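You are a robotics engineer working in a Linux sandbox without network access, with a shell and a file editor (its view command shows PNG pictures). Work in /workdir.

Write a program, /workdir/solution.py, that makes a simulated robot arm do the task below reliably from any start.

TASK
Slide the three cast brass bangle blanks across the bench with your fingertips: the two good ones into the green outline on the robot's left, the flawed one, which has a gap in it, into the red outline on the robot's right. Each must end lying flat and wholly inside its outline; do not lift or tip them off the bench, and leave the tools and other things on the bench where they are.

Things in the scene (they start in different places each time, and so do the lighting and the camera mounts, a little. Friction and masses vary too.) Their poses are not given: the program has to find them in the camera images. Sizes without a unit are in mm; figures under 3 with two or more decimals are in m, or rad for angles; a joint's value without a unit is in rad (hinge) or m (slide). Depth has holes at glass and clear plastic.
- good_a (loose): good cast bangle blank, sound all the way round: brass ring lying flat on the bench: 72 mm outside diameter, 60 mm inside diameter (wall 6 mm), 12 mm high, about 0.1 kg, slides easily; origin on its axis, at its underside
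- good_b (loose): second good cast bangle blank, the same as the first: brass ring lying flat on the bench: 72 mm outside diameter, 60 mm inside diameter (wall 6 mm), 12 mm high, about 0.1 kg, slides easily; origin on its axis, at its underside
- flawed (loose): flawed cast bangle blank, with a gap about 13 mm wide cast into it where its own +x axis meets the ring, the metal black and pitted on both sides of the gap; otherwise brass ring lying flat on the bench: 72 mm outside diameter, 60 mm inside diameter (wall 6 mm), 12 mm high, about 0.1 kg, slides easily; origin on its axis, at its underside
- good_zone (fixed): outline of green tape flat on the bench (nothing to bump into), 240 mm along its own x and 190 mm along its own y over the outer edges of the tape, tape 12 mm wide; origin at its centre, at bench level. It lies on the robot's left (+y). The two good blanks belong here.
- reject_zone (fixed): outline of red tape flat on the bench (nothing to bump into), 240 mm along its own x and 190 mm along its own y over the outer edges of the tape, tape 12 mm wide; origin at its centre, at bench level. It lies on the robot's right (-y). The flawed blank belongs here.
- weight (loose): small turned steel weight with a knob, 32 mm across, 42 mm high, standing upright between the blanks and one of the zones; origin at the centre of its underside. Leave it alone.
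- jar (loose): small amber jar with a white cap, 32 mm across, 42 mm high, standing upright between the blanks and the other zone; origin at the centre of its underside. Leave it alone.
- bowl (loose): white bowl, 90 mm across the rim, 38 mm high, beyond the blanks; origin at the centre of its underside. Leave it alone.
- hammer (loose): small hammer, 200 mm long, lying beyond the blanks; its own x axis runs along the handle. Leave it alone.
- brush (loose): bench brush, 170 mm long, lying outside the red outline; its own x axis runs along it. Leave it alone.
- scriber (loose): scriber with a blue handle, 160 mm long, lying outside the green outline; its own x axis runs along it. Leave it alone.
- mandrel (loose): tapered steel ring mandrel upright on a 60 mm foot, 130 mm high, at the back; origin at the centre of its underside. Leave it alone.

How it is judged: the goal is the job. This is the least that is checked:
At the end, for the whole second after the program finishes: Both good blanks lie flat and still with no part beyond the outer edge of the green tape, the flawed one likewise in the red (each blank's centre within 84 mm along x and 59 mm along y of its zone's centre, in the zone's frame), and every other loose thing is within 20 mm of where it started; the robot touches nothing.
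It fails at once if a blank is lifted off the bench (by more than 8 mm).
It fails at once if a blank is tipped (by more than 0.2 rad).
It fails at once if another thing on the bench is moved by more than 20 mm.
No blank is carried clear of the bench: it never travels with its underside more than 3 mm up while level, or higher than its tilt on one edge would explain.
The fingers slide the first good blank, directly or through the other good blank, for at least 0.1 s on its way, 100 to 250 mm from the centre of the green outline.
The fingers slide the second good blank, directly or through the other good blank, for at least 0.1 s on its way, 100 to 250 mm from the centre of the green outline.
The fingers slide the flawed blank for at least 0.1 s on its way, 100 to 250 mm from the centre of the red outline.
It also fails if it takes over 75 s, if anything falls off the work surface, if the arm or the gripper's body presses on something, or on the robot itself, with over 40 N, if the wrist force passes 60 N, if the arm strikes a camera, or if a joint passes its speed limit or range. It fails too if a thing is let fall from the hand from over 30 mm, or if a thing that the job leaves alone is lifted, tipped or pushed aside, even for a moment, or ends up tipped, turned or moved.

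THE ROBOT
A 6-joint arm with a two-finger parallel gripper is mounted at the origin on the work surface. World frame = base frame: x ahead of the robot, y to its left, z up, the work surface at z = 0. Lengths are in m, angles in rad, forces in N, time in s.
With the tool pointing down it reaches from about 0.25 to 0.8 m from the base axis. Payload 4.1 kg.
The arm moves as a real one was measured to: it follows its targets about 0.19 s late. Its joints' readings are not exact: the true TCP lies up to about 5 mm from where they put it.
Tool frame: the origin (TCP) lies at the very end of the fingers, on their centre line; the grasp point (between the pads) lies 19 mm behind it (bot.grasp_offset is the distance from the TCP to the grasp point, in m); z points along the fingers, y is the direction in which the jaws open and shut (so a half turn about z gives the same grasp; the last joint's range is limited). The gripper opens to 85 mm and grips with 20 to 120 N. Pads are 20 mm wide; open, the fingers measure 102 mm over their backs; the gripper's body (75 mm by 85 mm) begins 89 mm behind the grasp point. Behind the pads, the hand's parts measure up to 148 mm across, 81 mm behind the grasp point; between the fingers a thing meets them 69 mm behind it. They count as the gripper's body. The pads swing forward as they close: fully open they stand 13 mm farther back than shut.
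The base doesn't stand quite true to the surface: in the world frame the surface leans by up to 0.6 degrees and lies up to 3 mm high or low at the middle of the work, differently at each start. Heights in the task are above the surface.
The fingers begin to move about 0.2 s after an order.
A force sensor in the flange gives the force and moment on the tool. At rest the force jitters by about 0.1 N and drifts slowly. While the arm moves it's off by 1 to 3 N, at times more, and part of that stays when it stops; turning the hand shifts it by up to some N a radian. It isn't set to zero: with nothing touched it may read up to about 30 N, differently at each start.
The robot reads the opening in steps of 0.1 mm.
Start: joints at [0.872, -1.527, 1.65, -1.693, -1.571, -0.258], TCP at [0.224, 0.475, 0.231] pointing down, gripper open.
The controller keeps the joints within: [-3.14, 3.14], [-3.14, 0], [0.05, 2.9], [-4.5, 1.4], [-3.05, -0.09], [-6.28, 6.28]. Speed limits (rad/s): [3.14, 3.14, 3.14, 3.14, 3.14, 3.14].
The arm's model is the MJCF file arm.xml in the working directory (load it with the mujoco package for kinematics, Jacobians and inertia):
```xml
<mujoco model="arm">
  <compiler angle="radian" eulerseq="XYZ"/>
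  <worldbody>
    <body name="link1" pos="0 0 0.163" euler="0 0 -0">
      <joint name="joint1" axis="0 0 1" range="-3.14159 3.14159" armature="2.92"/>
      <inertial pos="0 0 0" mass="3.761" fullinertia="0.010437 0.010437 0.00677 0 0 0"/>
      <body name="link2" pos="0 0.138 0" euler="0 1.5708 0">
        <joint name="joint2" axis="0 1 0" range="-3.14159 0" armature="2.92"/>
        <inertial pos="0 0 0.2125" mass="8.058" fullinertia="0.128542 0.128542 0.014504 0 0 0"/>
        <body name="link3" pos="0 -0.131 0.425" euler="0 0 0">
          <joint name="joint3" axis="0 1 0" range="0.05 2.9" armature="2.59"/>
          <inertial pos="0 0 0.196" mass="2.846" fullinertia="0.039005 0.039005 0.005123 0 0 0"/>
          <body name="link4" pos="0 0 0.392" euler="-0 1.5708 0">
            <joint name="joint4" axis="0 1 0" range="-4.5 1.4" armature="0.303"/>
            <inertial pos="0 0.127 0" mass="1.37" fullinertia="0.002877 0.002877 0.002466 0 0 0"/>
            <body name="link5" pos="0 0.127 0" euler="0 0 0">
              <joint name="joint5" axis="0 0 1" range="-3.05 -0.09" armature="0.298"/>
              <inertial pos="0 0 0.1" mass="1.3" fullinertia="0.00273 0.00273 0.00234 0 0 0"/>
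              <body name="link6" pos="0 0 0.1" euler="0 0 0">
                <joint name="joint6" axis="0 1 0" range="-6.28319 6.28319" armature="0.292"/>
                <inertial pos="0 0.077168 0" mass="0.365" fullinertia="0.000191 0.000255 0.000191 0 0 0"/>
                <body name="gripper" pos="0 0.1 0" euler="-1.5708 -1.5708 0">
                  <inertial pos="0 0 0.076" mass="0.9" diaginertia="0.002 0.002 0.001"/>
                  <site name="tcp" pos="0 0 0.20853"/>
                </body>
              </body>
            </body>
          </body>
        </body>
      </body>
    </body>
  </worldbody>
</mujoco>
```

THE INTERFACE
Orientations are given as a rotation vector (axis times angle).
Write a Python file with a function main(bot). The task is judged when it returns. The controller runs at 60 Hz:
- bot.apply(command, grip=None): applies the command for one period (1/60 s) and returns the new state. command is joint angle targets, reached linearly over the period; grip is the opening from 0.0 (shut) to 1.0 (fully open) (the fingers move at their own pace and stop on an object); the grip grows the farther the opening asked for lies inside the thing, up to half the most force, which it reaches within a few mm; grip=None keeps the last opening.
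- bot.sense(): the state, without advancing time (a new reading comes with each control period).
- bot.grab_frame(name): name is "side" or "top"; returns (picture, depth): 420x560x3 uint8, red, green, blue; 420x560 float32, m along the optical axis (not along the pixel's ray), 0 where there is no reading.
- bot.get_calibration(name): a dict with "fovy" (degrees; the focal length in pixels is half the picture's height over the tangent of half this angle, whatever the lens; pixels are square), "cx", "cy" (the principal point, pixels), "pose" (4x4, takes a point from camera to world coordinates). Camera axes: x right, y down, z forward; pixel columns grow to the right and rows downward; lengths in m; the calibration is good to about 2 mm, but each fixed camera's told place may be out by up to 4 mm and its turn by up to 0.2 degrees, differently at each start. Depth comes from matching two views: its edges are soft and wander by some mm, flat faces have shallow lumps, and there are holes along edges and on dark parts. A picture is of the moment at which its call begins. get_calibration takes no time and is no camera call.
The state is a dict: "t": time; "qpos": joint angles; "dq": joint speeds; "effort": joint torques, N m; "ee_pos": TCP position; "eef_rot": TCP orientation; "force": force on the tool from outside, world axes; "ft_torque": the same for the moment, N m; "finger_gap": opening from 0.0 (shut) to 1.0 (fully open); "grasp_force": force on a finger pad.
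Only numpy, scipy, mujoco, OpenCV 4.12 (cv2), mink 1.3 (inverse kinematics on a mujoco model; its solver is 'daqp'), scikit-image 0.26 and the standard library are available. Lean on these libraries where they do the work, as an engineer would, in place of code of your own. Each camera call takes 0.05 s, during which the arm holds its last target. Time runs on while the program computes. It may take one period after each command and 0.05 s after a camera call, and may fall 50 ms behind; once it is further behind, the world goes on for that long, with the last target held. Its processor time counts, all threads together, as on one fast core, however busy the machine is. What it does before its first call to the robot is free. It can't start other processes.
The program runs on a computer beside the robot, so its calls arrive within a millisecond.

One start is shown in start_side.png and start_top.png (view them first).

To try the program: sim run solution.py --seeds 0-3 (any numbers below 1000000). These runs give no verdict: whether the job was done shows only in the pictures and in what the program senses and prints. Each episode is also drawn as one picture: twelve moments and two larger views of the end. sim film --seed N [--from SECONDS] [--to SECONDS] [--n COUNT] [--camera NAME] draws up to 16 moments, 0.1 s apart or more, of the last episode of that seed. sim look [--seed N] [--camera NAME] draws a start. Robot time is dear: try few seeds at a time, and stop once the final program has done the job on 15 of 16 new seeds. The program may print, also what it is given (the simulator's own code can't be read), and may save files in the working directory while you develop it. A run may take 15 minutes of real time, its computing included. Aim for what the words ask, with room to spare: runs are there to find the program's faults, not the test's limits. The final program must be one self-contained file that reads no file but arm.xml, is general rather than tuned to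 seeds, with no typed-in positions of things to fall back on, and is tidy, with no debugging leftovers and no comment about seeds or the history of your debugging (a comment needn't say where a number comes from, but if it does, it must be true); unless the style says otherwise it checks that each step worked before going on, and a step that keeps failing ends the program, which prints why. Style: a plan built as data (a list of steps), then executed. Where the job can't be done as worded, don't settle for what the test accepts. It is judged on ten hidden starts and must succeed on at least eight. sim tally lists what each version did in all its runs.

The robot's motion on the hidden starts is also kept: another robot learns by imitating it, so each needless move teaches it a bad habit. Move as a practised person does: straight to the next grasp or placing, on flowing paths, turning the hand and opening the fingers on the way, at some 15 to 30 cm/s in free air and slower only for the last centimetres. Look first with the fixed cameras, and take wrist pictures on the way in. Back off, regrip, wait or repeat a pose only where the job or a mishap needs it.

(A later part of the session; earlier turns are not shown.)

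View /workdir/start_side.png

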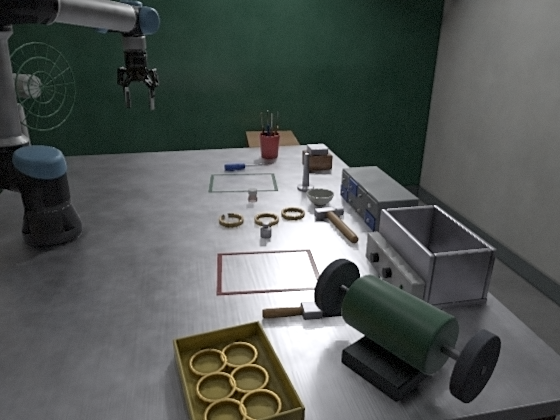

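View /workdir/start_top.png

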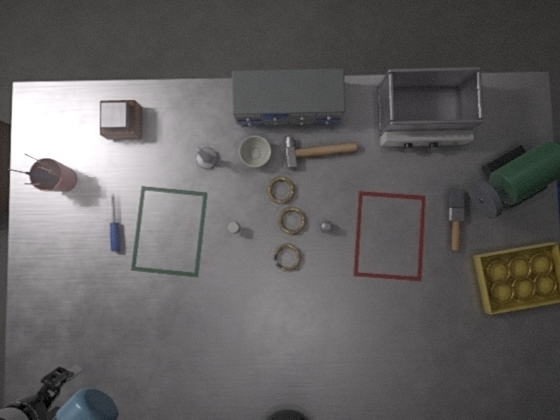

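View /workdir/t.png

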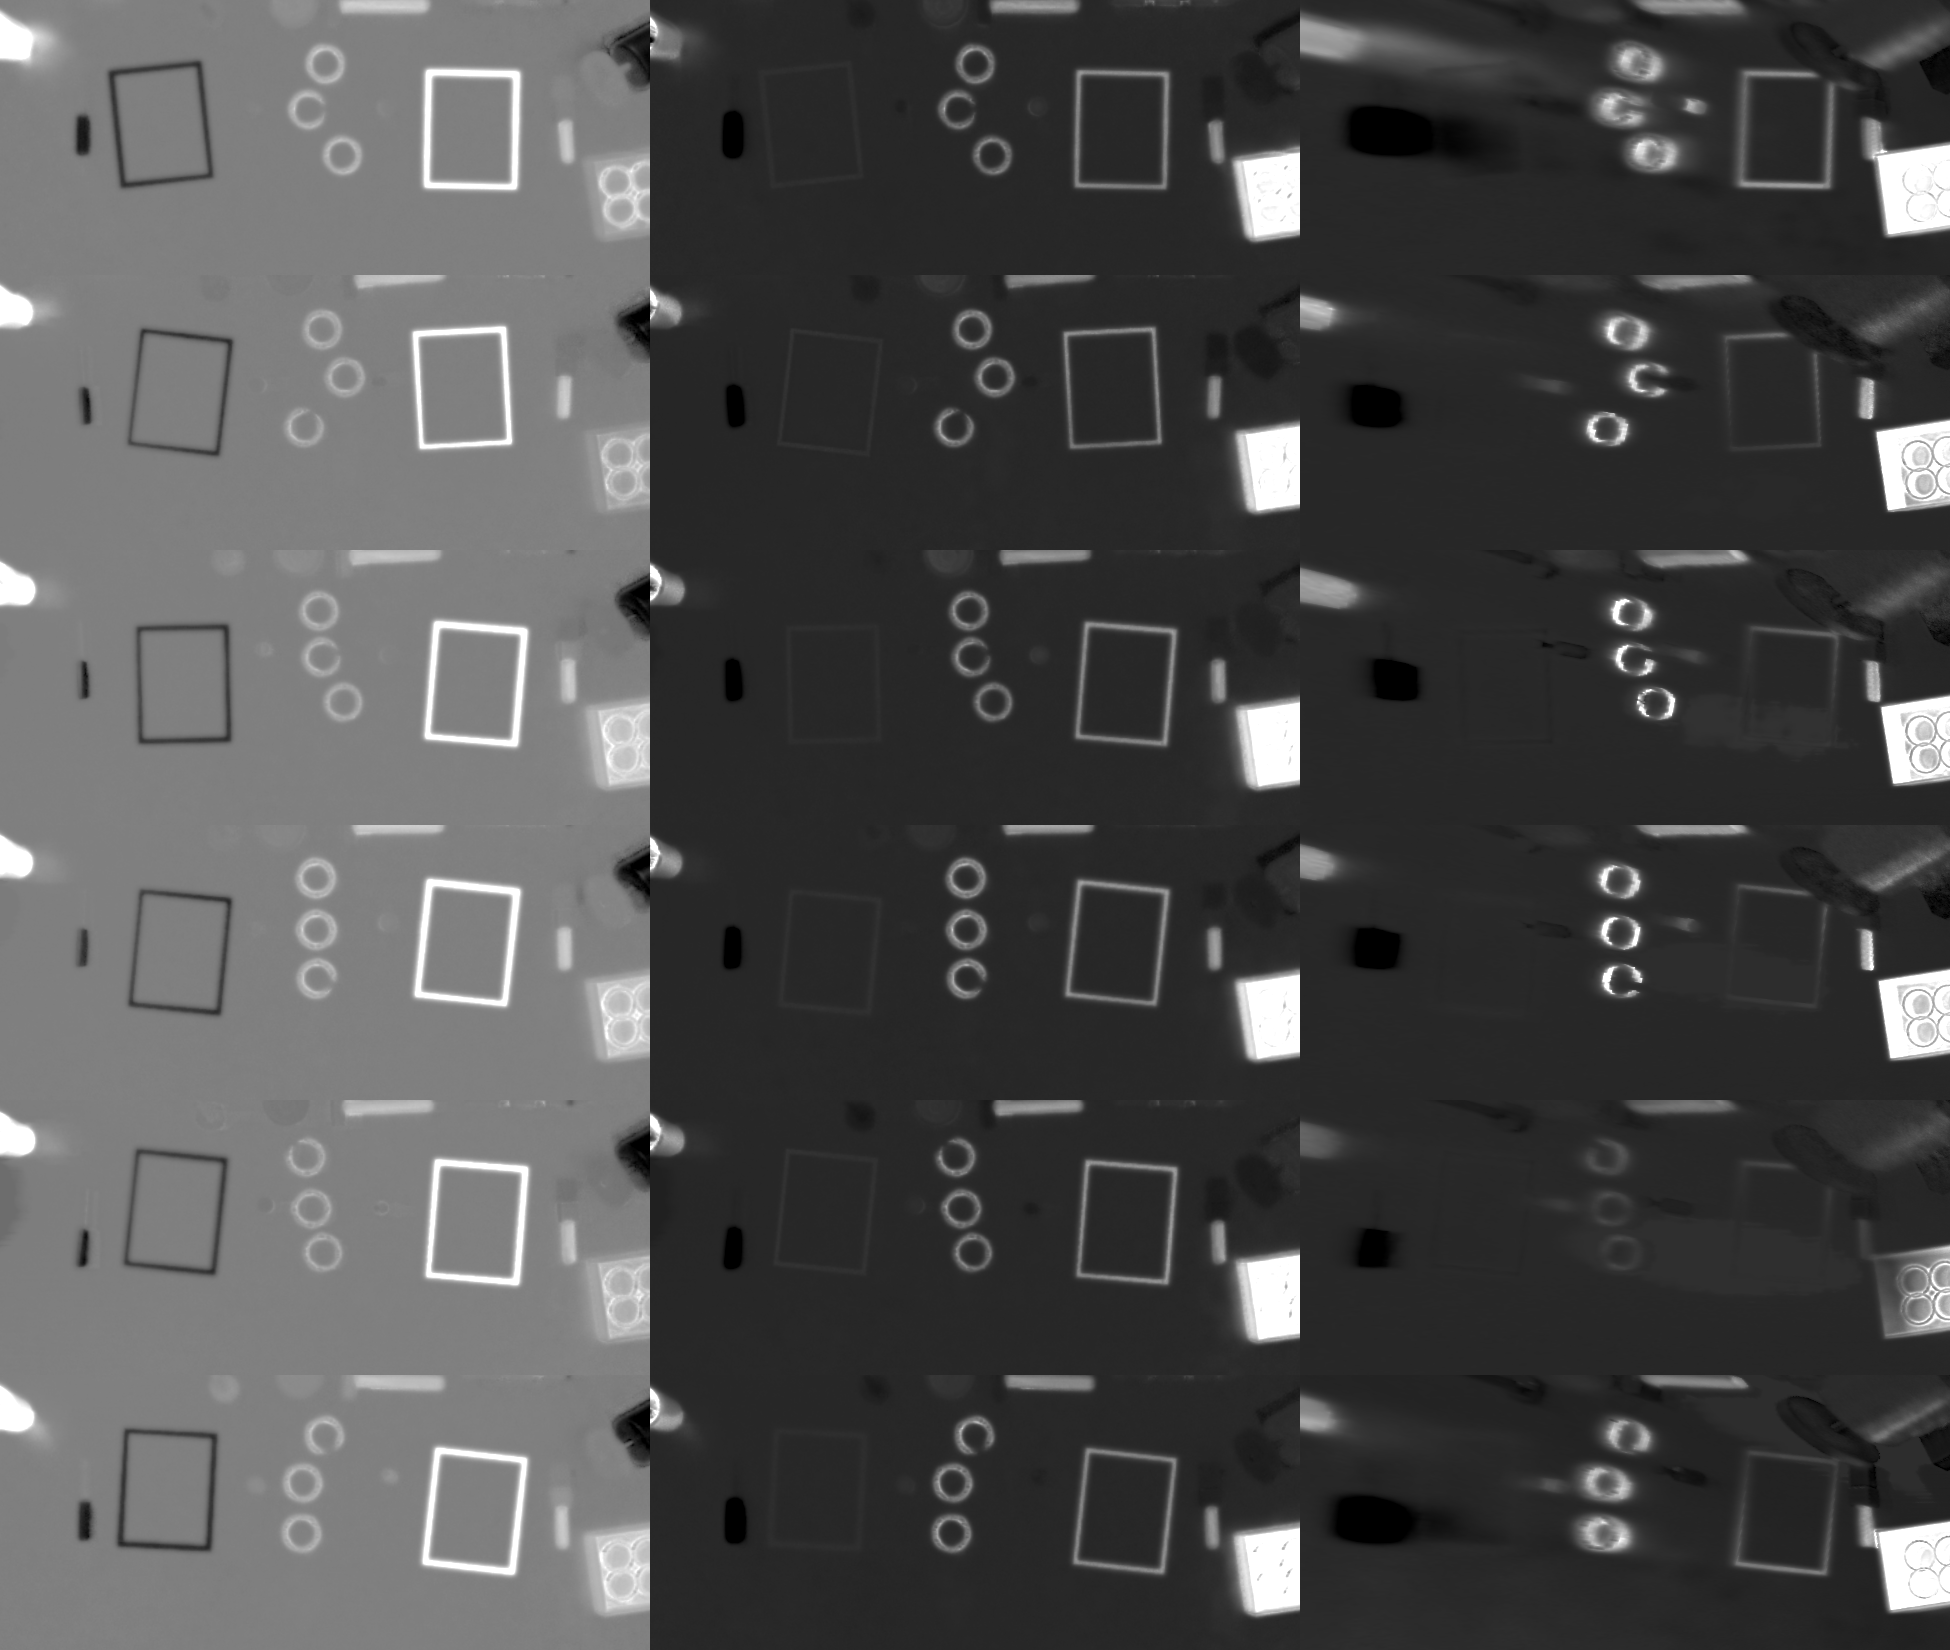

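```bash
cd /workdir; cat > solution.py <<'E'
"""Sort three bangle blanks by sliding them across the bench with the fingertips.

The top camera finds the bench, the outlines, the blanks and whatever stands in the way.
For each blank the shut fingertips go down into its hole, spread until it has only a few
millimetres of play (it is never gripped) and draw it along a clear route to its outline.
The job is first written out as a list of steps, which is then executed.
"""
from collections import deque, namedtuple
from functools import lru_cache
from itertools import permutations

import cv2
import mink
import mujoco
import numpy as np
from scipy import ndimage, optimize
from scipy.spatial.transform import Rotation
from skimage.feature import peak_local_max
from skimage.graph import MCP_Geometric

# The things on the bench (m).
BLANK_RADIUS, BLANK_WALL, BLANK_HEIGHT = 0.036, 0.006, 0.012
ZONE_INSIDE = np.array([0.216, 0.166])  # between the inner edges of the tape
SLOTS = {"green": (-0.048, 0.048), "red": (0.0,)}  # resting places along an outline's x
OUTLINE_OF = {"good": "green", "flawed": "red"}

# The hand. It works pointing down with its jaws along world y, the way the blanks travel.
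TOOL_DOWN = Rotation.from_rotvec([np.pi, 0.0, 0.0])
SHUT, SPREAD = 0.0, 0.032 / 0.085
HAND_SIZE = np.array([0.085, 0.148])  # along world x and y
HAND_HEIGHT = 0.055  # below this the fingers stay within the rim of their blank

# Heights of the fingertips and clearances (m).
SLIDE_HEIGHT = 0.003
TOUCH_RANGE = 0.010  # the bench is felt for within this of where the camera sees it
UPRIGHT_HEIGHT = 0.022  # up to here the fingers enter and leave a blank vertically
FLY_MARGIN = 0.03
WANTED_CLEARANCE, LEAST_CLEARANCE = 0.035, 0.006

# Motion (m, s, N).
DT, LAG = 1 / 60, 0.19
FLY_SPEED, SLIDE_SPEED, ENTRY_SPEED, TOUCH_SPEED = 0.28, 0.16, 0.06, 0.010
ACCELERATION = 0.7
TOUCH_FORCE, BUMP_FORCE = 3.0, 15.0
ATTEMPTS = 3

Zone = namedtuple("Zone", "centre axes")  # rows of axes: the outline's own x and y
Blank = namedtuple("Blank", "kind centre")
Scene = namedtuple("Scene", "bench zones blanks heights")
Step = namedtuple("Step", "action args")


class StepFailed(Exception):
    pass


class Grid:
    """A map of the bench within the arm's reach: rows run along x, columns along y."""

    def __init__(self, cell):
        self.cell = cell
        self.origin = np.array([0.22, -0.56])
        self.shape = (round(0.60 / cell), round(1.12 / cell))
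        self.xy = self.to_world(np.moveaxis(np.indices(self.shape), 0, -1))

    def to_world(self, index):
        return self.origin + self.cell * np.asarray(index)

    def to_index(self, xy):
        return (np.asarray(xy) - self.origin) / self.cell

    def cell_of(self, xy):
        return tuple(np.rint(self.to_index(xy)).astype(int).T)

    def sample(self, layer, xy):
        index = np.moveaxis(self.to_index(xy), -1, 0)
        return ndimage.map_coordinates(layer, index, order=1, mode="nearest")


FINE, COARSE = Grid(0.002), Grid(0.004)


def length(vectors):
    return np.linalg.norm(vectors, axis=-1)


def arc_length(path):
    return np.r_[0.0, np.cumsum(length(np.diff(path, axis=0)))]


def interpolate(at, along, path):
    return np.column_stack([np.interp(at, along, column) for column in path.T])


def resample(path, spacing):
    along = arc_length(path)
    count = max(int(along[-1] / spacing), 4) + 1
    return interpolate(np.linspace(0.0, along[-1], count), along, path)


def above(bench, xy, height):
    """The point or points at a height over the bench plane z = a x + b y + c."""
    z = xy @ bench[:2] + bench[2] + height
    return np.concatenate([xy, np.asarray(z)[..., None]], axis=-1)


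# ---------------------------------------------------------------------------- seeing


class TopView:
    """The mean of a few frames from the top camera."""

    def __init__(self, bot, frames):
        pictures, depths = zip(*(bot.grab_frame("top") for _ in range(frames)))
        calibration = bot.get_calibration("top")
        self.picture = np.mean(pictures, axis=0, dtype=np.float32)
        self.depths = np.array(depths)
        self.focal = len(self.picture) / 2 / np.tan(np.radians(calibration["fovy"]) / 2)
        self.principal = np.array([calibration["cx"], calibration["cy"]])
        pose = np.asarray(calibration["pose"])
        self.rotation, self.position = pose[:3, :3], pose[:3, 3]

    def points(self):
        """The depth readings that fall on the map, as world points."""
        readings = cv2.blur(np.sum(self.depths > 0, axis=0, dtype=np.float32), (3, 3))
        total = cv2.blur(self.depths.sum(axis=0), (3, 3))
        rows, columns = np.nonzero(readings > 0.05)
        depth = total[rows, columns] / readings[rows, columns]
        rays = (np.column_stack([columns, rows]) - self.principal) / self.focal
        points = np.column_stack([rays * depth[:, None], depth]) @ self.rotation.T + self.position
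        low, high = COARSE.xy[0, 0], COARSE.xy[-1, -1]
        return points[np.all((points[:, :2] > low) & (points[:, :2] < high), axis=1)]

    def colours(self, points):
        """The colours seen at a 2-D array of world points, balanced so that the bench is 1."""
        local = (points - self.position) @ self.rotation
        pixels = (local[..., :2] / local[..., 2:] * self.focal + self.principal).astype(np.float32)
        colours = cv2.remap(self.picture, pixels, None, cv2.INTER_LINEAR) + 8.0
        return colours / np.median(colours[::4, ::4], axis=(0, 1))


def fit_bench(points):
    points = points[::7]
    terms = np.column_stack([points[:, :2], np.ones(len(points))])
    bench = np.array([0.0, 0.0, np.median(points[:, 2])])
    for band in (0.012, 0.006, 0.004, 0.004):
        near = np.abs(terms @ bench - points[:, 2]) < band
        bench = np.linalg.lstsq(terms[near], points[near, 2], rcond=None)[0]
    return bench


def height_map(points, bench):
    """How high things stand on the bench; zero where it is bare."""
    height = points[:, 2] - above(bench, points[:, :2], 0.0)[:, 2]
    raised = height > 0.008
    heights = np.zeros(COARSE.shape)
    np.maximum.at(heights, COARSE.cell_of(points[raised, :2]), height[raised])
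    return heights


def find_zone(tint, name):
    """The outline whose tape has this tint, found as a hole of the right size in the tint."""
    fits = []
    for level in (0.05, 0.08, 0.12, 0.18, 0.27):
        contours, tree = cv2.findContours(
            (tint > level).astype(np.uint8), cv2.RETR_CCOMP, cv2.CHAIN_APPROX_SIMPLE)
        for index, contour in enumerate(contours):
            if tree[0, index, 3] < 0:
                continue
            corners = FINE.to_world(cv2.boxPoints(cv2.minAreaRect(contour))[:, ::-1])
            sides = np.array(sorted(np.diff(corners[:3], axis=0), key=length, reverse=True))
            fits.append((np.abs(length(sides) - ZONE_INSIDE).max(), corners.mean(axis=0), sides))
    misfit, centre, sides = min(fits, key=lambda fit: fit[0], default=(np.inf, None, None))
    if misfit > 0.015:
        raise StepFailed(f"the {name} outline cannot be seen")
    return Zone(centre, sides / length(sides)[:, None])


def find_zones(view, bench):
    colours = view.colours(above(bench, FINE.xy, 0.0))
    greenness = cv2.GaussianBlur(np.log(colours[..., 1] / colours[..., 0]), (0, 0), 1.0)
    return {"green": find_zone(greenness, "green"), "red": find_zone(-greenness, "red")}


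def find_rings(view, bench, window=np.s_[:, :]):
    """The brass rings in a window of the map, the clearest first, as (centre, soundness).

    Soundness is the brass colour of the poorest stretch of the rim over that of the rest.
    """
    xy = FINE.xy[window]
    red, green, blue = cv2.split(view.colours(above(bench, xy, 0.75 * BLANK_HEIGHT)))
    brass = ((red + green) / 2 - blue).astype(np.float32)
    rim = BLANK_RADIUS - BLANK_WALL / 2
    half = round(1.3 * BLANK_RADIUS / FINE.cell)
    radius = FINE.cell * np.hypot(*np.mgrid[-half:half + 1, -half:half + 1])
    template = np.exp(-0.5 * ((radius - rim) / 0.0045) ** 2).astype(np.float32)
    likeness = np.pad(cv2.matchTemplate(brass, template, cv2.TM_CCOEFF_NORMED), half)

    angles = np.linspace(0.0, 2 * np.pi, 72, endpoint=False)
    circles = np.array([np.cos(angles), np.sin(angles)])[:, None] * (
        (rim + np.array([-0.003, 0.0, 0.003]))[:, None] / FINE.cell)
    rings = []
    for peak in peak_local_max(likeness, min_distance=half, threshold_abs=0.6):
        profile = ndimage.map_coordinates(brass, peak[:, None, None] + circles, order=1).mean(axis=0)
        if np.median(profile) > 0.05:
            poorest = ndimage.uniform_filter1d(profile, 7, mode="wrap").min()
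            rings.append((xy[tuple(peak)], poorest / np.median(profile)))
    return rings


def survey(bot, zones=None):
    """Look the bench over; the outlines are fixed, so known ones are kept."""
    view = TopView(bot, frames=4)
    points = view.points()
    bench = fit_bench(points)
    heights = height_map(points, bench)
    zones = zones or find_zones(view, bench)

    right, left = (zones[name].centre[1] for name in ("red", "green"))
    rings = []
    for centre, soundness in find_rings(view, bench):
        under = length(COARSE.xy - centre) < BLANK_RADIUS + 0.008
        in_work = right - ZONE_INSIDE[1] < centre[1] < left + ZONE_INSIDE[1]
        if in_work and np.percentile(heights[under], 85) < 1.5 * BLANK_HEIGHT:
            rings.append((centre, soundness))
            heights[under & (heights < 1.5 * BLANK_HEIGHT)] = 0.0
    if len(rings) != 3:
        raise StepFailed(f"{len(rings)} blanks can be seen instead of 3")
    centres, soundness = zip(*sorted(rings, key=lambda ring: ring[1]))
    if soundness[1] - soundness[0] < 0.12:
        raise StepFailed("the flawed blank cannot be told from the good ones")

    patches, _ = ndimage.label(heights > 0, np.ones((3, 3)))
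    heights[np.bincount(patches.ravel())[patches] < 6] = 0.0  # specks of depth noise
    blanks = [Blank(kind, centre) for kind, centre in zip(("flawed", "good", "good"), centres)]
    return Scene(bench, zones, blanks, heights)


def lies_inside(zone, centre):
    """Whether a blank at this place is wholly within the tape's inner edge."""
    return np.all(np.abs(zone.axes @ (centre - zone.centre)) <= ZONE_INSIDE / 2 - BLANK_RADIUS)


# -------------------------------------------------------------------------- planning


def clearance_map(heights):
    """The room left to a blank, and to the hand over it, for each place of its centre."""
    def distance_to(mask):
        return ndimage.distance_transform_edt(~np.pad(mask, 1, constant_values=True),
                                              COARSE.cell)[1:-1, 1:-1]

    hand = np.rint(HAND_SIZE / COARSE.cell).astype(int)
    blocked_for_hand = ndimage.maximum_filter(heights > HAND_HEIGHT, hand)
    return np.minimum(distance_to(heights > 0) - BLANK_RADIUS, distance_to(blocked_for_hand))


def with_blanks(clearance, centres):
    for centre in centres:
        clearance = np.minimum(clearance, length(COARSE.xy - centre) - 2 * BLANK_RADIUS)
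    return clearance


def crowding(clearance):
    return np.maximum(1 - clearance / WANTED_CLEARANCE, 0.0) ** 2


def search_route(clearance, start, goal):
    """The cheapest way over the grid, short and roomy, as (cost, points)."""
    costs = np.where(clearance > LEAST_CLEARANCE, 1 + 12 * crowding(clearance), np.inf)
    start_cell, goal_cell = COARSE.cell_of(start), COARSE.cell_of(goal)
    costs[start_cell] = 1.0
    search = MCP_Geometric(costs)
    cost = search.find_costs([start_cell], [goal_cell])[0][goal_cell] * COARSE.cell
    if not np.isfinite(cost):
        return np.inf, None
    return cost, np.vstack([start, COARSE.to_world(search.traceback(goal_cell))[1:-1], goal])


def smooth_route(route, clearance):
    """Relax a grid route into one flowing curve, like a stiff band pushed off the obstacles."""
    band = resample(route, 0.01)
    penalty = ndimage.gaussian_filter(crowding(clearance), 0.7)
    slopes = np.gradient(penalty, COARSE.cell)
    stretch, bend = (np.diff(np.eye(len(band)), order, axis=0) for order in (1, 2))
    stiffness = stretch.T @ stretch + 25 * bend.T @ bend
    push = 1e-3

    def energy(inner):
        band[1:-1] = inner.reshape(-1, 2)
        pull = stiffness @ band
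        slope = np.column_stack([COARSE.sample(layer, band) for layer in slopes])
        value = np.sum(band * pull) / push + COARSE.sample(penalty, band).sum()
        return value, (2 * pull / push + slope)[1:-1].ravel()

    result = optimize.minimize(energy, band[1:-1].flatten(), jac=True, method="L-BFGS-B",
                               options={"maxiter": 150})
    band[1:-1] = result.x.reshape(-1, 2)
    room = COARSE.sample(clearance, band)
    if room.min() < min(LEAST_CLEARANCE, room[0] - 0.001):
        raise StepFailed("the route passes too close to something")
    return band


def free_slots(scene, name):
    """The resting places in an outline, less the one nearest to each blank already there."""
    zone = scene.zones[name]
    slots = [zone.centre + along * zone.axes[0] for along in SLOTS[name]]
    for blank in scene.blanks:
        if OUTLINE_OF[blank.kind] == name and lies_inside(zone, blank.centre):
            slots.pop(np.argmin(length(np.array(slots) - blank.centre)))
    return [tuple(slot) for slot in slots]


def choose_slides(scene, hand_xy):
    """The order and routes that cost the least travel, as a list of (blank, route)."""
    clearance = clearance_map(scene.heights)
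    slots = {name: free_slots(scene, name) for name in scene.zones}
    all_slots = slots["green"] + slots["red"]
    outlines = [OUTLINE_OF[blank.kind] for blank in scene.blanks]
    waiting = [index for index, blank in enumerate(scene.blanks)
               if not lies_inside(scene.zones[outlines[index]], blank.centre)]

    @lru_cache(maxsize=None)
    def leg(index, goal, gone):
        others = [blank.centre for other, blank in enumerate(scene.blanks)
                  if other != index and other not in gone]
        room = with_blanks(clearance, others + [slot for slot in all_slots if slot != goal])
        return *search_route(room, scene.blanks[index].centre, goal), room

    best_cost, best = np.inf, None
    for order in permutations(waiting):
        for goals in permutations(all_slots):
            if any(goal not in slots[outlines[index]] for index, goal in zip(order, goals)):
                continue
            total, here, legs = 0.0, hand_xy, []
            for turn, (index, goal) in enumerate(zip(order, goals)):
                cost, route, room = leg(index, goal, frozenset(order[:turn]))
                total += cost + length(scene.blanks[index].centre - here) / 2
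                here = goal
                legs.append((scene.blanks[index], route, room))
            if total < best_cost:
                best_cost, best = total, legs
    if best is None:
        raise StepFailed("there is no clear way to the outlines")
    return [(blank, smooth_route(route, room)) for blank, route, room in best]


def fly_height(scene, start, end):
    """A fingertip height at which the hand clears everything between two places."""
    line = resample(np.array([start, end]), COARSE.cell)
    near_fingers = ndimage.maximum_filter(scene.heights, round(0.09 / COARSE.cell))
    near_hand = ndimage.maximum_filter(scene.heights, np.rint(HAND_SIZE / COARSE.cell).astype(int))
    needed = COARSE.sample(np.maximum(near_fingers, near_hand - HAND_HEIGHT), line).max()
    return max(needed, UPRIGHT_HEIGHT) + FLY_MARGIN


def build_plan(scene, hand_xy):
    """The job as a list of steps.

    The hand hides the blank it has just left, so that blank is confirmed from the next
    stop: while the fingers spread in the following blank, before that one is moved.
    """
    plan, confirmations = [], []
    for blank, route in choose_slides(scene, hand_xy):
        cruise = fly_height(scene, hand_xy, blank.centre)
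        if plan:
            plan.append(Step("enter", (blank.centre, cruise, SLIDE_HEIGHT)))
        else:
            plan.append(Step("feel_bench", (blank.centre, cruise)))
        plan += confirmations[-1:]
        plan.append(Step("slide", (route,)))
        hand_xy = route[-1]
        confirmations.append(Step("confirm", (blank.kind, hand_xy)))
    return plan + [Step("withdraw", ())] + confirmations if plan else []


# ---------------------------------------------------------------------------- moving


def round_corners(points, reach):
    """A path through the points with each corner rounded, starting within reach of it."""
    points = np.array(points)
    t = np.linspace(0.0, 1.0, 40)[:, None]
    path = [points[:1]]
    for before, corner, after in zip(points, points[1:], points[2:]):
        first, last = (corner + (end - corner) * min(share, reach / max(length(end - corner), 1e-9))
                       for end, share in ((before, 1.0 if len(path) == 1 else 0.5),
                                          (after, 1.0 if len(path) == len(points) - 2 else 0.5)))
        path.append((1 - t) ** 2 * first + 2 * t * (1 - t) * corner + t ** 2 * last)
    return np.vstack(path + [points[-1:]])


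def time_path(path, speed_limit, end_speed=0.0):
    """One point per control period along a path; speed_limit maps points to speeds."""
    path = resample(path, 0.001)
    along = arc_length(path)
    spacing = along[-1] / (len(path) - 1)
    tangent = np.gradient(ndimage.gaussian_filter1d(path, 4, axis=0, mode="nearest"), axis=0)
    curvature = length(np.gradient(tangent / length(tangent)[:, None], spacing, axis=0))
    squared = np.minimum(speed_limit(path) ** 2, 1.5 * ACCELERATION / (curvature + 1e-6))
    squared[[0, -1]] = 0.0, end_speed ** 2
    ramp = 2 * ACCELERATION * along
    squared = np.minimum.accumulate(squared - ramp) + ramp
    squared = np.minimum.accumulate((squared + ramp)[::-1])[::-1] - ramp
    speed = np.sqrt(np.maximum(squared, 0.0))
    times = np.r_[0.0, np.cumsum(2 * np.diff(along) / (speed[1:] + speed[:-1]))]
    ticks = np.linspace(0.0, times[-1], int(np.ceil(times[-1] / DT)) + 1)[1:]
    segment = np.minimum(np.searchsorted(times, ticks), len(times) - 1) - 1
    elapsed = ticks - times[segment]
    gain = np.diff(speed)[segment] / np.diff(times)[segment]
    return interpolate(along[segment] + speed[segment] * elapsed + gain * elapsed ** 2 / 2, along, path)


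class Arm:
    """Sends fingertip targets to the robot and watches the wrist force."""

    def __init__(self, bot):
        self.bot = bot
        self.configuration = mink.Configuration(mujoco.MjModel.from_xml_path("arm.xml"))
        self.task = mink.FrameTask("tcp", "site", position_cost=1.0, orientation_cost=0.3)
        self.state = bot.sense()
        self.configuration.update(self.state["qpos"])
        pose = self.configuration.get_transform_frame_to_world("tcp", "site")
        self.target = pose.translation()
        self.rotation = Rotation.from_matrix(pose.rotation().as_matrix())
        self.forces = deque([self.state["force"]], maxlen=30)

    def command(self, target, grip=None):
        self.target = np.array(target)
        self.task.set_target(mink.SE3.from_rotation_and_translation(
            mink.SO3.from_matrix(self.rotation.as_matrix()), self.target))
        for _ in range(2):
            velocity = mink.solve_ik(self.configuration, [self.task], DT, "daqp", damping=1e-6)
            self.configuration.integrate_inplace(velocity, DT)
        self.state = self.bot.apply(self.configuration.q, grip)
        self.forces.append(self.state["force"])

    def contact_force(self):
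        """The force that has come on lately; the sensor's offset changes too slowly to count."""
        forces = np.array(self.forces)
        return forces[-2:].mean(axis=0) - np.median(forces[:10], axis=0)

    def follow(self, points, grips):
        """Run through timed points, turning the hand to its working pose on the way."""
        start = self.rotation
        turn = (TOOL_DOWN * start.inv()).as_rotvec()
        phase = np.minimum(np.arange(1, len(points) + 1) / (0.75 * len(points)), 1.0)
        for point, grip, share in zip(points, np.broadcast_to(grips, len(points)),
                                      phase ** 2 * (3 - 2 * phase)):
            self.rotation = Rotation.from_rotvec(share * turn) * start
            self.command(point, float(grip))
            if length(self.contact_force()) > BUMP_FORCE:
                self.command(self.state["ee_pos"])
                raise StepFailed("the hand ran into something")

    def hold(self, seconds):
        for _ in range(round(seconds / DT)):
            self.command(self.target)


class Worker:
    """Carries out steps. Each action raises StepFailed if it has not worked."""

    def __init__(self, bot):
        self.arm = Arm(bot)
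        self.bot = bot
        self.scene = None
        self.felt_offset = 0.0  # bench height by touch less bench height by camera

    def look(self):
        self.scene = survey(self.bot, self.scene.zones if self.scene else None)

    def run(self, plan):
        for step in plan:
            try:
                getattr(self, step.action)(*step.args)
            except StepFailed as failure:
                raise StepFailed(f"{step.action}: {failure}") from None

    def point(self, xy, height):
        return above(self.scene.bench, xy, height + self.felt_offset)

    def height(self, points):
        return points[..., 2] - self.point(points[..., :2], 0.0)[..., 2]

    def departure(self, cruise):
        """The first corners of a flight: straight up if the hand is low."""
        here = self.arm.target
        if self.height(here) >= cruise:
            return [here], []
        upright = np.clip(self.height(here), UPRIGHT_HEIGHT, None)
        return [here, self.point(here[:2], upright)], [self.point(here[:2], cruise)]

    def fly(self, xy, cruise, height, end_speed=0.0):
        """One arc over the things on the bench, ending straight down at a place."""
        rise, corners = self.departure(cruise)
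        arc = round_corners([rise[-1], *corners, self.point(xy, cruise),
                             self.point(xy, UPRIGHT_HEIGHT)], reach=0.07)
        points = time_path(
            np.vstack([rise, arc, self.point(xy, height)]),
            lambda path: np.interp(self.height(path), [BLANK_HEIGHT, 0.06], [ENTRY_SPEED, FLY_SPEED]),
            end_speed)
        self.arm.follow(points, SHUT)

    def feel_bench(self, xy, cruise):
        """Go down into a blank until the fingertips touch the bench, and note its height."""
        arm = self.arm
        self.felt_offset = 0.0
        self.fly(xy, cruise, TOUCH_RANGE, TOUCH_SPEED)
        while arm.contact_force()[2] < TOUCH_FORCE:
            if self.height(arm.state["ee_pos"]) < -TOUCH_RANGE:
                raise StepFailed("the bench is not where the camera sees it")
            arm.command(arm.target - [0.0, 0.0, TOUCH_SPEED * DT])
        self.felt_offset = self.height(arm.state["ee_pos"])
        for point in np.linspace(arm.target, self.point(xy, SLIDE_HEIGHT), 7)[1:]:
            arm.command(point, SPREAD)
        arm.hold(0.1)

    def enter(self, xy, cruise, height):
        """Put the shut fingertips into a blank and spread them."""
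        self.fly(xy, cruise, height)
        self.arm.command(self.arm.target, SPREAD)

    def slide(self, route):
        """Draw the blank along its route; the fingers let go of it as it comes to rest."""
        points = time_path(self.point(route, SLIDE_HEIGHT), lambda path: SLIDE_SPEED)
        release = len(points) - round(0.08 / DT)
        self.arm.follow(points[:release], SPREAD)
        if abs(self.arm.state["finger_gap"] - SPREAD) > 0.05:
            raise StepFailed("the fingers did not spread inside the blank")
        self.arm.follow(points[release:], SHUT)

    def withdraw(self):
        """Lift the hand and draw it towards the base, out of the camera's view of the work."""
        here = self.arm.target[:2]
        aside = here * max(1 - 0.16 / length(here), 0.33 / length(here))
        cruise = max(fly_height(self.scene, here, aside), 0.10)
        rise, corners = self.departure(cruise)
        arc = round_corners([rise[-1], *corners, self.point(aside, cruise + 0.03)], reach=0.07)
        self.arm.follow(time_path(np.vstack([rise, arc]), lambda path: np.interp(
            self.height(path), [BLANK_HEIGHT, 0.06], [ENTRY_SPEED, FLY_SPEED])), SHUT)
        self.arm.hold(LAG)

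    def confirm(self, kind, xy):
        """See that a blank lies where it was left, inside its outline."""
        name = OUTLINE_OF[kind]
        half = round(0.09 / FINE.cell)
        window = tuple(slice(max(index - half, 0), index + half) for index in FINE.cell_of(xy))
        rings = find_rings(TopView(self.bot, frames=1), self.scene.bench, window)
        if not any(lies_inside(self.scene.zones[name], centre) for centre, _ in rings):
            raise StepFailed(f"the {kind} blank is not inside the {name} outline")


def main(bot):
    worker = Worker(bot)
    for attempt in range(1, ATTEMPTS + 1):
        try:
            if attempt > 1 and worker.scene:
                worker.run([Step("withdraw", ())])
            worker.look()
            worker.run(build_plan(worker.scene, worker.arm.target[:2]))
        except StepFailed as failure:
            print(f"Attempt {attempt} failed: {failure}")
        else:
            print("All three blanks lie inside their outlines.")
            return
    print("Giving up.")
E
cat > off.py <<'E'
import pickle,glob,numpy as np,cv2,time,sys
import solution as S
class B:
    def __init__(s,d): s.d=d;s.i=0
    def grab_frame(s,n): s.i+=1; return s.d[n][s.i%len(s.d[n])]
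    def get_calibration(s,n): return s.d[n+'_cal']
ims=[]
for f in sorted(glob.glob(sys.argv[1] if len(sys.argv)>1 else 'data/*.pkl')):
    b=B(pickle.load(open(f,'rb')))
    t=time.process_time(); sc=S.survey(b); t1=time.process_time()
    plan=S.build_plan(sc,np.array([.224,.475])); t2=time.process_time()
    v=S.TopView(b,3)
    print(f,'t %.2f %.2f'%(t1-t,t2-t1),sc.bench.round(4),[round(float(s),2) for c,s in S.find_rings(v,sc.bench)],[x.centre.round(3).tolist() for x in sc.blanks])
    im=np.clip(v.colours(S.above(sc.bench,S.FINE.xy,0.))*120,0,255).astype('u1')
    h=cv2.resize(sc.heights,im.shape[1::-1],interpolation=cv2.INTER_NEAREST)
    im[h>0,2]=255; im[h>S.HAND_HEIGHT,0]=255
    px=lambda p:tuple(int(round(a)) for a in S.FINE.to_index(p)[::-1])
    k=0;cl=S.clearance_map(sc.heights)
    for s in plan:
        if s.action=='slide':
            r=s.args[0];k+=1
            cv2.polylines(im,[np.array([px(p) for p in r])],False,[(255,255,0),(0,255,255),(255,255,255)][k-1],1)
            cv2.circle(im,px(r[-1]),18,(255,255,255),1)
            print('   len %.2f clear %.3f start %.3f'%(S.arc_length(r)[-1],S.COARSE.sample(cl,r).min(),S.COARSE.sample(cl,r)[0]),end='')
        if s.action in('enter','feel_bench'): print(' cruise %.3f'%s.args[1],end='')
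    print()
    cv2.circle(im,px(sc.blanks[0].centre),4,(255,0,0),-1)
    ims.append(im[::-1,::-1,::-1])
while len(ims)%3: ims.append(ims[0]*0)
cv2.imwrite('t.png',np.vstack([np.hstack(ims[i:i+3]) for i in range(0,len(ims),3)]))
E
python3 off.py
```

View /workdir/t.png

```text
data/1799215482471.pkl t 0.26 0.42 [-0.0092  0.0032  0.0029] [0.81, 0.85, 0.18] [[0.58, 0.032], [0.488, -0.036], [0.672, -0.002]]
 cruise 0.599   len 0.37 clear 0.056 start 0.075 cruise 0.072   len 0.36 clear 0.035 start 0.060 cruise 0.072   len 0.35 clear 0.035 start 0.042
data/1799215482518.pkl t 0.40 0.43 [-0.0002  0.0065  0.0018] [0.89, 0.72, 0.18] [[0.494, 0.04], [0.69, 0.004], [0.594, -0.04]]
 cruise 0.595   len 0.34 clear 0.036 start 0.070 cruise 0.073   len 0.38 clear 0.016 start 0.016 cruise 0.073   len 0.29 clear 0.037 start 0.037
data/1799215482933.pkl t 0.26 0.41 [ 0.01    0.0006 -0.0043] [0.92, 0.88, 0.23] [[0.584, 0.006], [0.676, 0.012], [0.494, -0.038]]
 cruise 0.612   len 0.33 clear 0.074 start 0.074 cruise 0.071   len 0.31 clear 0.029 start 0.039 cruise 0.071   len 0.34 clear 0.034 start 0.062
data/1799215483446.pkl t 0.32 0.40 [ 0.0045  0.0069 -0.002 ] [0.86, 0.82, 0.18] [[0.492, 0.016], [0.692, 0.018], [0.59, 0.016]]
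 cruise 0.605   len 0.32 clear 0.040 start 0.101 cruise 0.069   len 0.30 clear 0.030 start 0.040 cruise 0.073   len 0.32 clear 0.033 start 0.068
data/1799215488155.pkl t 0.33 0.39 [-0.007  -0.0027  0.0082] [0.82, 0.79, 0.17] [[0.684, 0.038], [0.494, 0.004], [0.582, 0.026]]
 cruise 0.600   len 0.32 clear 0.065 start 0.091 cruise 0.072   len 0.37 clear 0.032 start 0.038 cruise 0.052   len 0.38 clear 0.029 start 0.029
data/1799215488525.pkl t 0.29 0.41 [-0.0006  0.0091 -0.003 ] [0.81, 0.77, 0.12] [[0.678, 0.0], [0.482, 0.046], [0.584, 0.044]]
 cruise 0.601   len 0.28 clear 0.039 start 0.077 cruise 0.073   len 0.37 clear 0.034 start 0.045 cruise 0.071   len 0.32 clear 0.033 start 0.040
```

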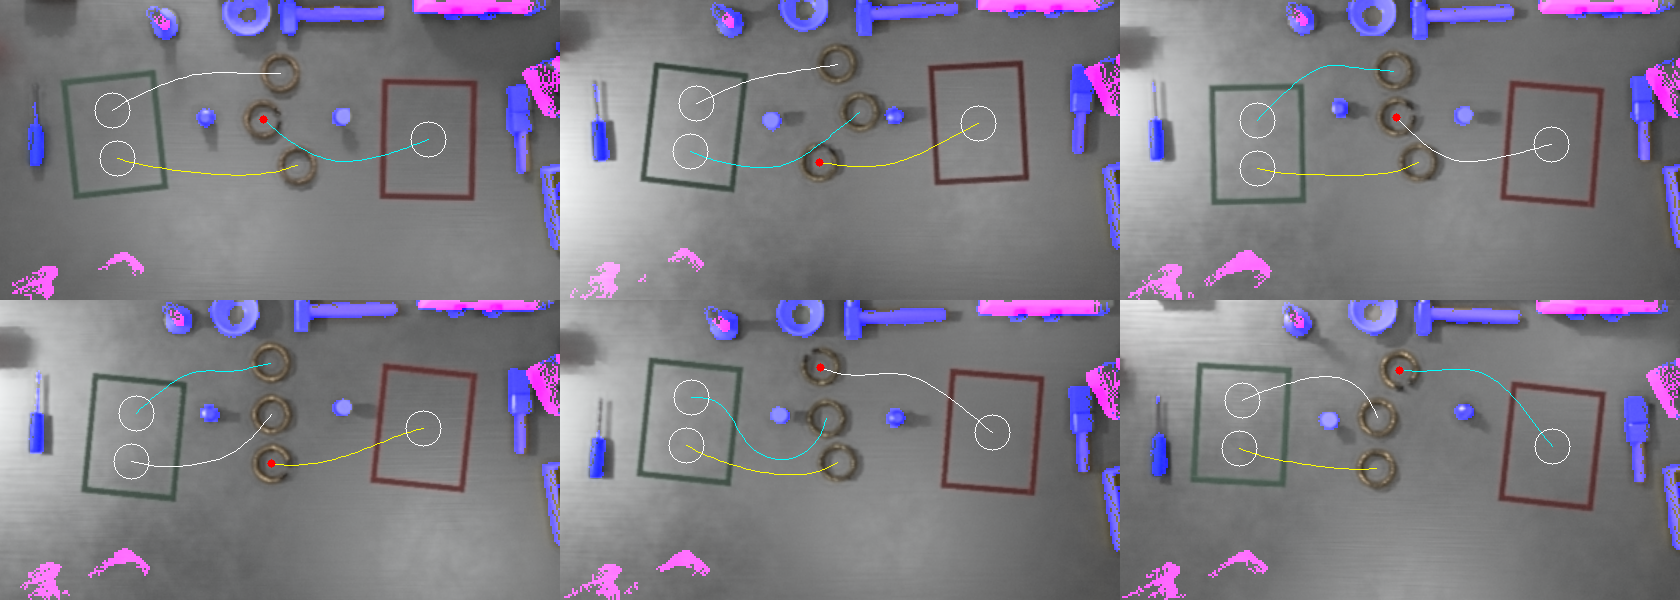

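```bash
cd /workdir; python3 - <<'E'
s=open('solution.py').read()
def rep(a,b):
    global s
    assert s.count(a)==1,a
    s=s.replace(a,b)
rep('''    def points(self):
        """The depth readings that fall on the map, as world points."""
        readings = cv2.blur(np.sum(self.depths > 0, axis=0, dtype=np.float32), (3, 3))
''','''    def project(self, points):
        """Pixels and depths of world points."""
        local = (points - self.position) @ self.rotation
        return local[..., :2] / local[..., 2:] * self.focal + self.principal, local[..., 2]

    def points(self, skeleton):
        """The depth readings on the map as world points, without those on the arm itself."""
        readings = cv2.blur(np.sum(self.depths > 0, axis=0, dtype=np.float32), (3, 3))
        for pixel, depth in zip(*self.project(resample(skeleton, 0.03))):
            cv2.circle(readings, np.rint(pixel).astype(int).tolist(),
                       round(ARM_RADIUS / depth * self.focal), 0.0, cv2.FILLED)
''')
rep('''        local = (points - self.position) @ self.rotation
        pixels = (local[..., :2] / local[..., 2:] * self.focal + self.principal).astype(np.float32)
''','''        pixels = self.project(points)[0].astype(np.float32)
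''')
rep("def survey(bot, zones=None):","def survey(bot, skeleton, zones=None):")
rep("view.points()","view.points(skeleton)")
rep("survey(self.bot, self.scene.zones if self.scene else None)","survey(self.bot, self.arm.skeleton(), self.scene.zones if self.scene else None)")
rep("HAND_HEIGHT = 0.055  # below this the fingers stay within the rim of their blank\n","HAND_HEIGHT = 0.055  # below this the fingers stay within the rim of their blank\nARM_RADIUS = 0.11  # every part of the arm lies within this of the line through its joints\n")
rep('''    def command(self, target''','''    def skeleton(self):
        return np.vstack([self.configuration.data.xpos, self.target])

    def command(self, target''')
rep('''    def withdraw(self):
        """Lift the hand and draw it towards the base, out of the camera's view of the work."""
        here = self.arm.target[:2]
        aside = here * max(1 - 0.16 / length(here), 0.33 / length(here))
''','''    def withdraw(self, distance):
        """Lift the hand and draw it towards the base, so that the camera sees past it."""
        here = self.arm.target[:2]
        aside = here * max(length(here) - distance, NEAREST_REACH) / length(here)
''')
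rep('[Step("withdraw", ())] + conf','[Step("withdraw", (0.14,))] + conf')
rep('worker.run([Step("withdraw", ())])','worker.run([Step("withdraw", (np.inf,))])')
rep("FLY_MARGIN = 0.03\n","FLY_MARGIN = 0.03\nNEAREST_REACH = 0.32\n")
open('solution.py','w').write(s)
E
sed -i 's/sc=S.survey(b)/sc=S.survey(b,SK)/; s/^ims=\[\]/ims=[]\nclass R:\n    def sense(s): return pickle.load(open(sorted(glob.glob("data\/*.pkl"))[0],"rb"))["s"]\nSK=S.Arm(R()).skeleton()/' off.py
python3 off.py | grep cruise; python3 -m cProfile -s cumtime off.py | grep -E "solution.py|minimize|find_costs" | head -20
cat > tail.py <<'E'

import pickle as _p, time as _t, os as _os
_main=main
_R=[]
_fr=find_rings
def find_rings(*a):
    r=_fr(*a); _R.append(r); return r
_run=Worker.run
_W=[]
def _logrun(self,plan):
    _W.append(self)
    for st in plan:
        t=self.bot.sense()['t']
        self.bot.marks.append((t,st.action))
        _run(self,[st])
        if st.action=='feel_bench': print('felt %.1f mm; cam bench z %.1f'%(self.felt_offset*1e3,1e3*above(self.scene.bench,st.args[0],0)[2]),'sound',[round(float(s),2) for c,s in _R[0]])
        if st.action=='confirm':
            c=min((c for c,_ in _R[-1]),key=lambda c:length(c-st.args[1])); z=self.scene.zones[OUTLINE_OF[st.args[0]]]
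            print(' %.2f confirm'%t,st.args[0],'err',((c-st.args[1])*1e3).round(0),'in zone',(z.axes@(c-z.centre)*1e3).round(0),'snd %.2f'%min(_R[-1],key=lambda r:length(r[0]-c))[1])
Worker.run=_logrun
class _Bot:
    def __init__(s,b): s.b=b;s.log=[];s.fr=[];s.marks=[]
    def __getattr__(s,n): return getattr(s.b,n)
    def apply(s,q,g=None):
        r=s.b.apply(q,g); s.log.append((np.array(q),g,r)); return r
    def grab_frame(s,n):
        r=s.b.grab_frame(n); s.fr.append(r); return r
def main(bot):
    b=_Bot(bot)
    try: _main(b)
    finally:
        sc=_W[0].scene if _W else None
        d=dict(log=b.log,marks=b.marks,top=b.fr[:4],later=b.fr[4:],top_cal=bot.get_calibration('top'),bench=sc and sc.bench,felt=_W[0].felt_offset if _W else 0)
        if sc:
            v=TopView(bot,4); h=height_map(v.points(_W[0].arm.skeleton()),sc.bench)
            def blobs(h):
                l,n=ndimage.label(h>0.02); return [COARSE.to_world(ndimage.center_of_mass(l==i)) for i in range(1,n+1) if (l==i).sum()>15]
            b1=np.array(blobs(h)); print('  obstacle shifts mm',[round(1e3*length(b1-c).min(),1) for c in blobs(sc.heights) if abs(c[1])<.3])
        n='logs/%d.pkl'%(_t.time()*1e6); print('  ',n); _p.dump(d,open(n,'wb'))
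E
mkdir -p logs; cat solution.py tail.py > dev.py; sim run dev.py --seeds 0
```

```text
 cruise 0.052   len 0.37 clear 0.055 start 0.075 cruise 0.072   len 0.36 clear 0.035 start 0.060 cruise 0.072   len 0.35 clear 0.035 start 0.042
 cruise 0.052   len 0.34 clear 0.036 start 0.070 cruise 0.073   len 0.38 clear 0.016 start 0.016 cruise 0.073   len 0.29 clear 0.037 start 0.037
 cruise 0.052   len 0.33 clear 0.074 start 0.074 cruise 0.071   len 0.31 clear 0.029 start 0.039 cruise 0.071   len 0.34 clear 0.034 start 0.062
 cruise 0.052   len 0.32 clear 0.040 start 0.101 cruise 0.069   len 0.30 clear 0.030 start 0.040 cruise 0.073   len 0.32 clear 0.033 start 0.068
 cruise 0.052   len 0.32 clear 0.064 start 0.091 cruise 0.072   len 0.37 clear 0.032 start 0.038 cruise 0.052   len 0.38 clear 0.029 start 0.029
 cruise 0.052   len 0.28 clear 0.039 start 0.077 cruise 0.073   len 0.37 clear 0.034 start 0.045 cruise 0.071   len 0.32 clear 0.033 start 0.040
        6    0.001    0.000    1.091    0.182 solution.py:367(build_plan)
        6    0.004    0.001    1.072    0.179 solution.py:324(choose_slides)
      120    0.002    0.000    0.556    0.005 solution.py:333(leg)
        2    0.000    0.000    0.490    0.245 solution.py:1(<module>)
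       18    0.002    0.000    0.486    0.027 solution.py:289(smooth_route)
      120    0.134    0.001    0.467    0.004 solution.py:277(search_route)
       18    0.001    0.000    0.464    0.026 _minimize.py:54(minimize)
       18    0.011    0.001    0.462    0.026 _lbfgsb_py.py:294(_minimize_lbfgsb)
        6    0.006    0.001    0.366    0.061 solution.py:220(survey)
     2798    0.030    0.000    0.308    0.000 solution.py:298(energy)
     8466    0.013    0.000    0.244    0.000 solution.py:77(sample)
       12    0.005    0.000    0.190    0.016 solution.py:194(find_rings)
       24    0.028    0.001    0.166    0.007 solution.py:144(colours)
        6    0.091    0.015    0.144    0.024 solution.py:130(points)
       30    0.090    0.003    0.090    0.003 solution.py:125(project)
      120    0.035    0.000    0.087    0.001 solution.py:267(with_blanks)
        6    0.002    0.000    0.065    0.011 solution.py:188(find_zones)
      873    0.002    0.000    0.061    0.000 solution.py:85(length)
       12    0.002    0.000    0.044    0.004 solution.py:256(clearance_map)
       24    0.000    0.000    0.038    0.002 solution.py:258(distance_to)
seed 0: ran (5.97 s, 0.33 s of it while the program computed)
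  peaks (forces smoothed over 0.04 s; joint_speed as a share of its limit): {'wrist_N': 24.46, 'joint_speed': 0.19}
  printed:
    felt 2.2 mm; cam bench z 1.9 sound [0.89, 0.72, 0.18]
    Attempt 1 failed: slide: the hand ran into something
    Attempt 2 failed: withdraw: the hand ran into something
    Attempt 3 failed: withdraw: the hand ran into something
    Giving up.
      obstacle shifts mm [np.float64(219.2), np.float64(0.4), np.float64(0.9), np.float64(0.6), np.float64(2.1)]
       logs/1799215886637219.pkl
seed 0 drawn, picture: /workdir/pics/film_7_0.png
1 run
```

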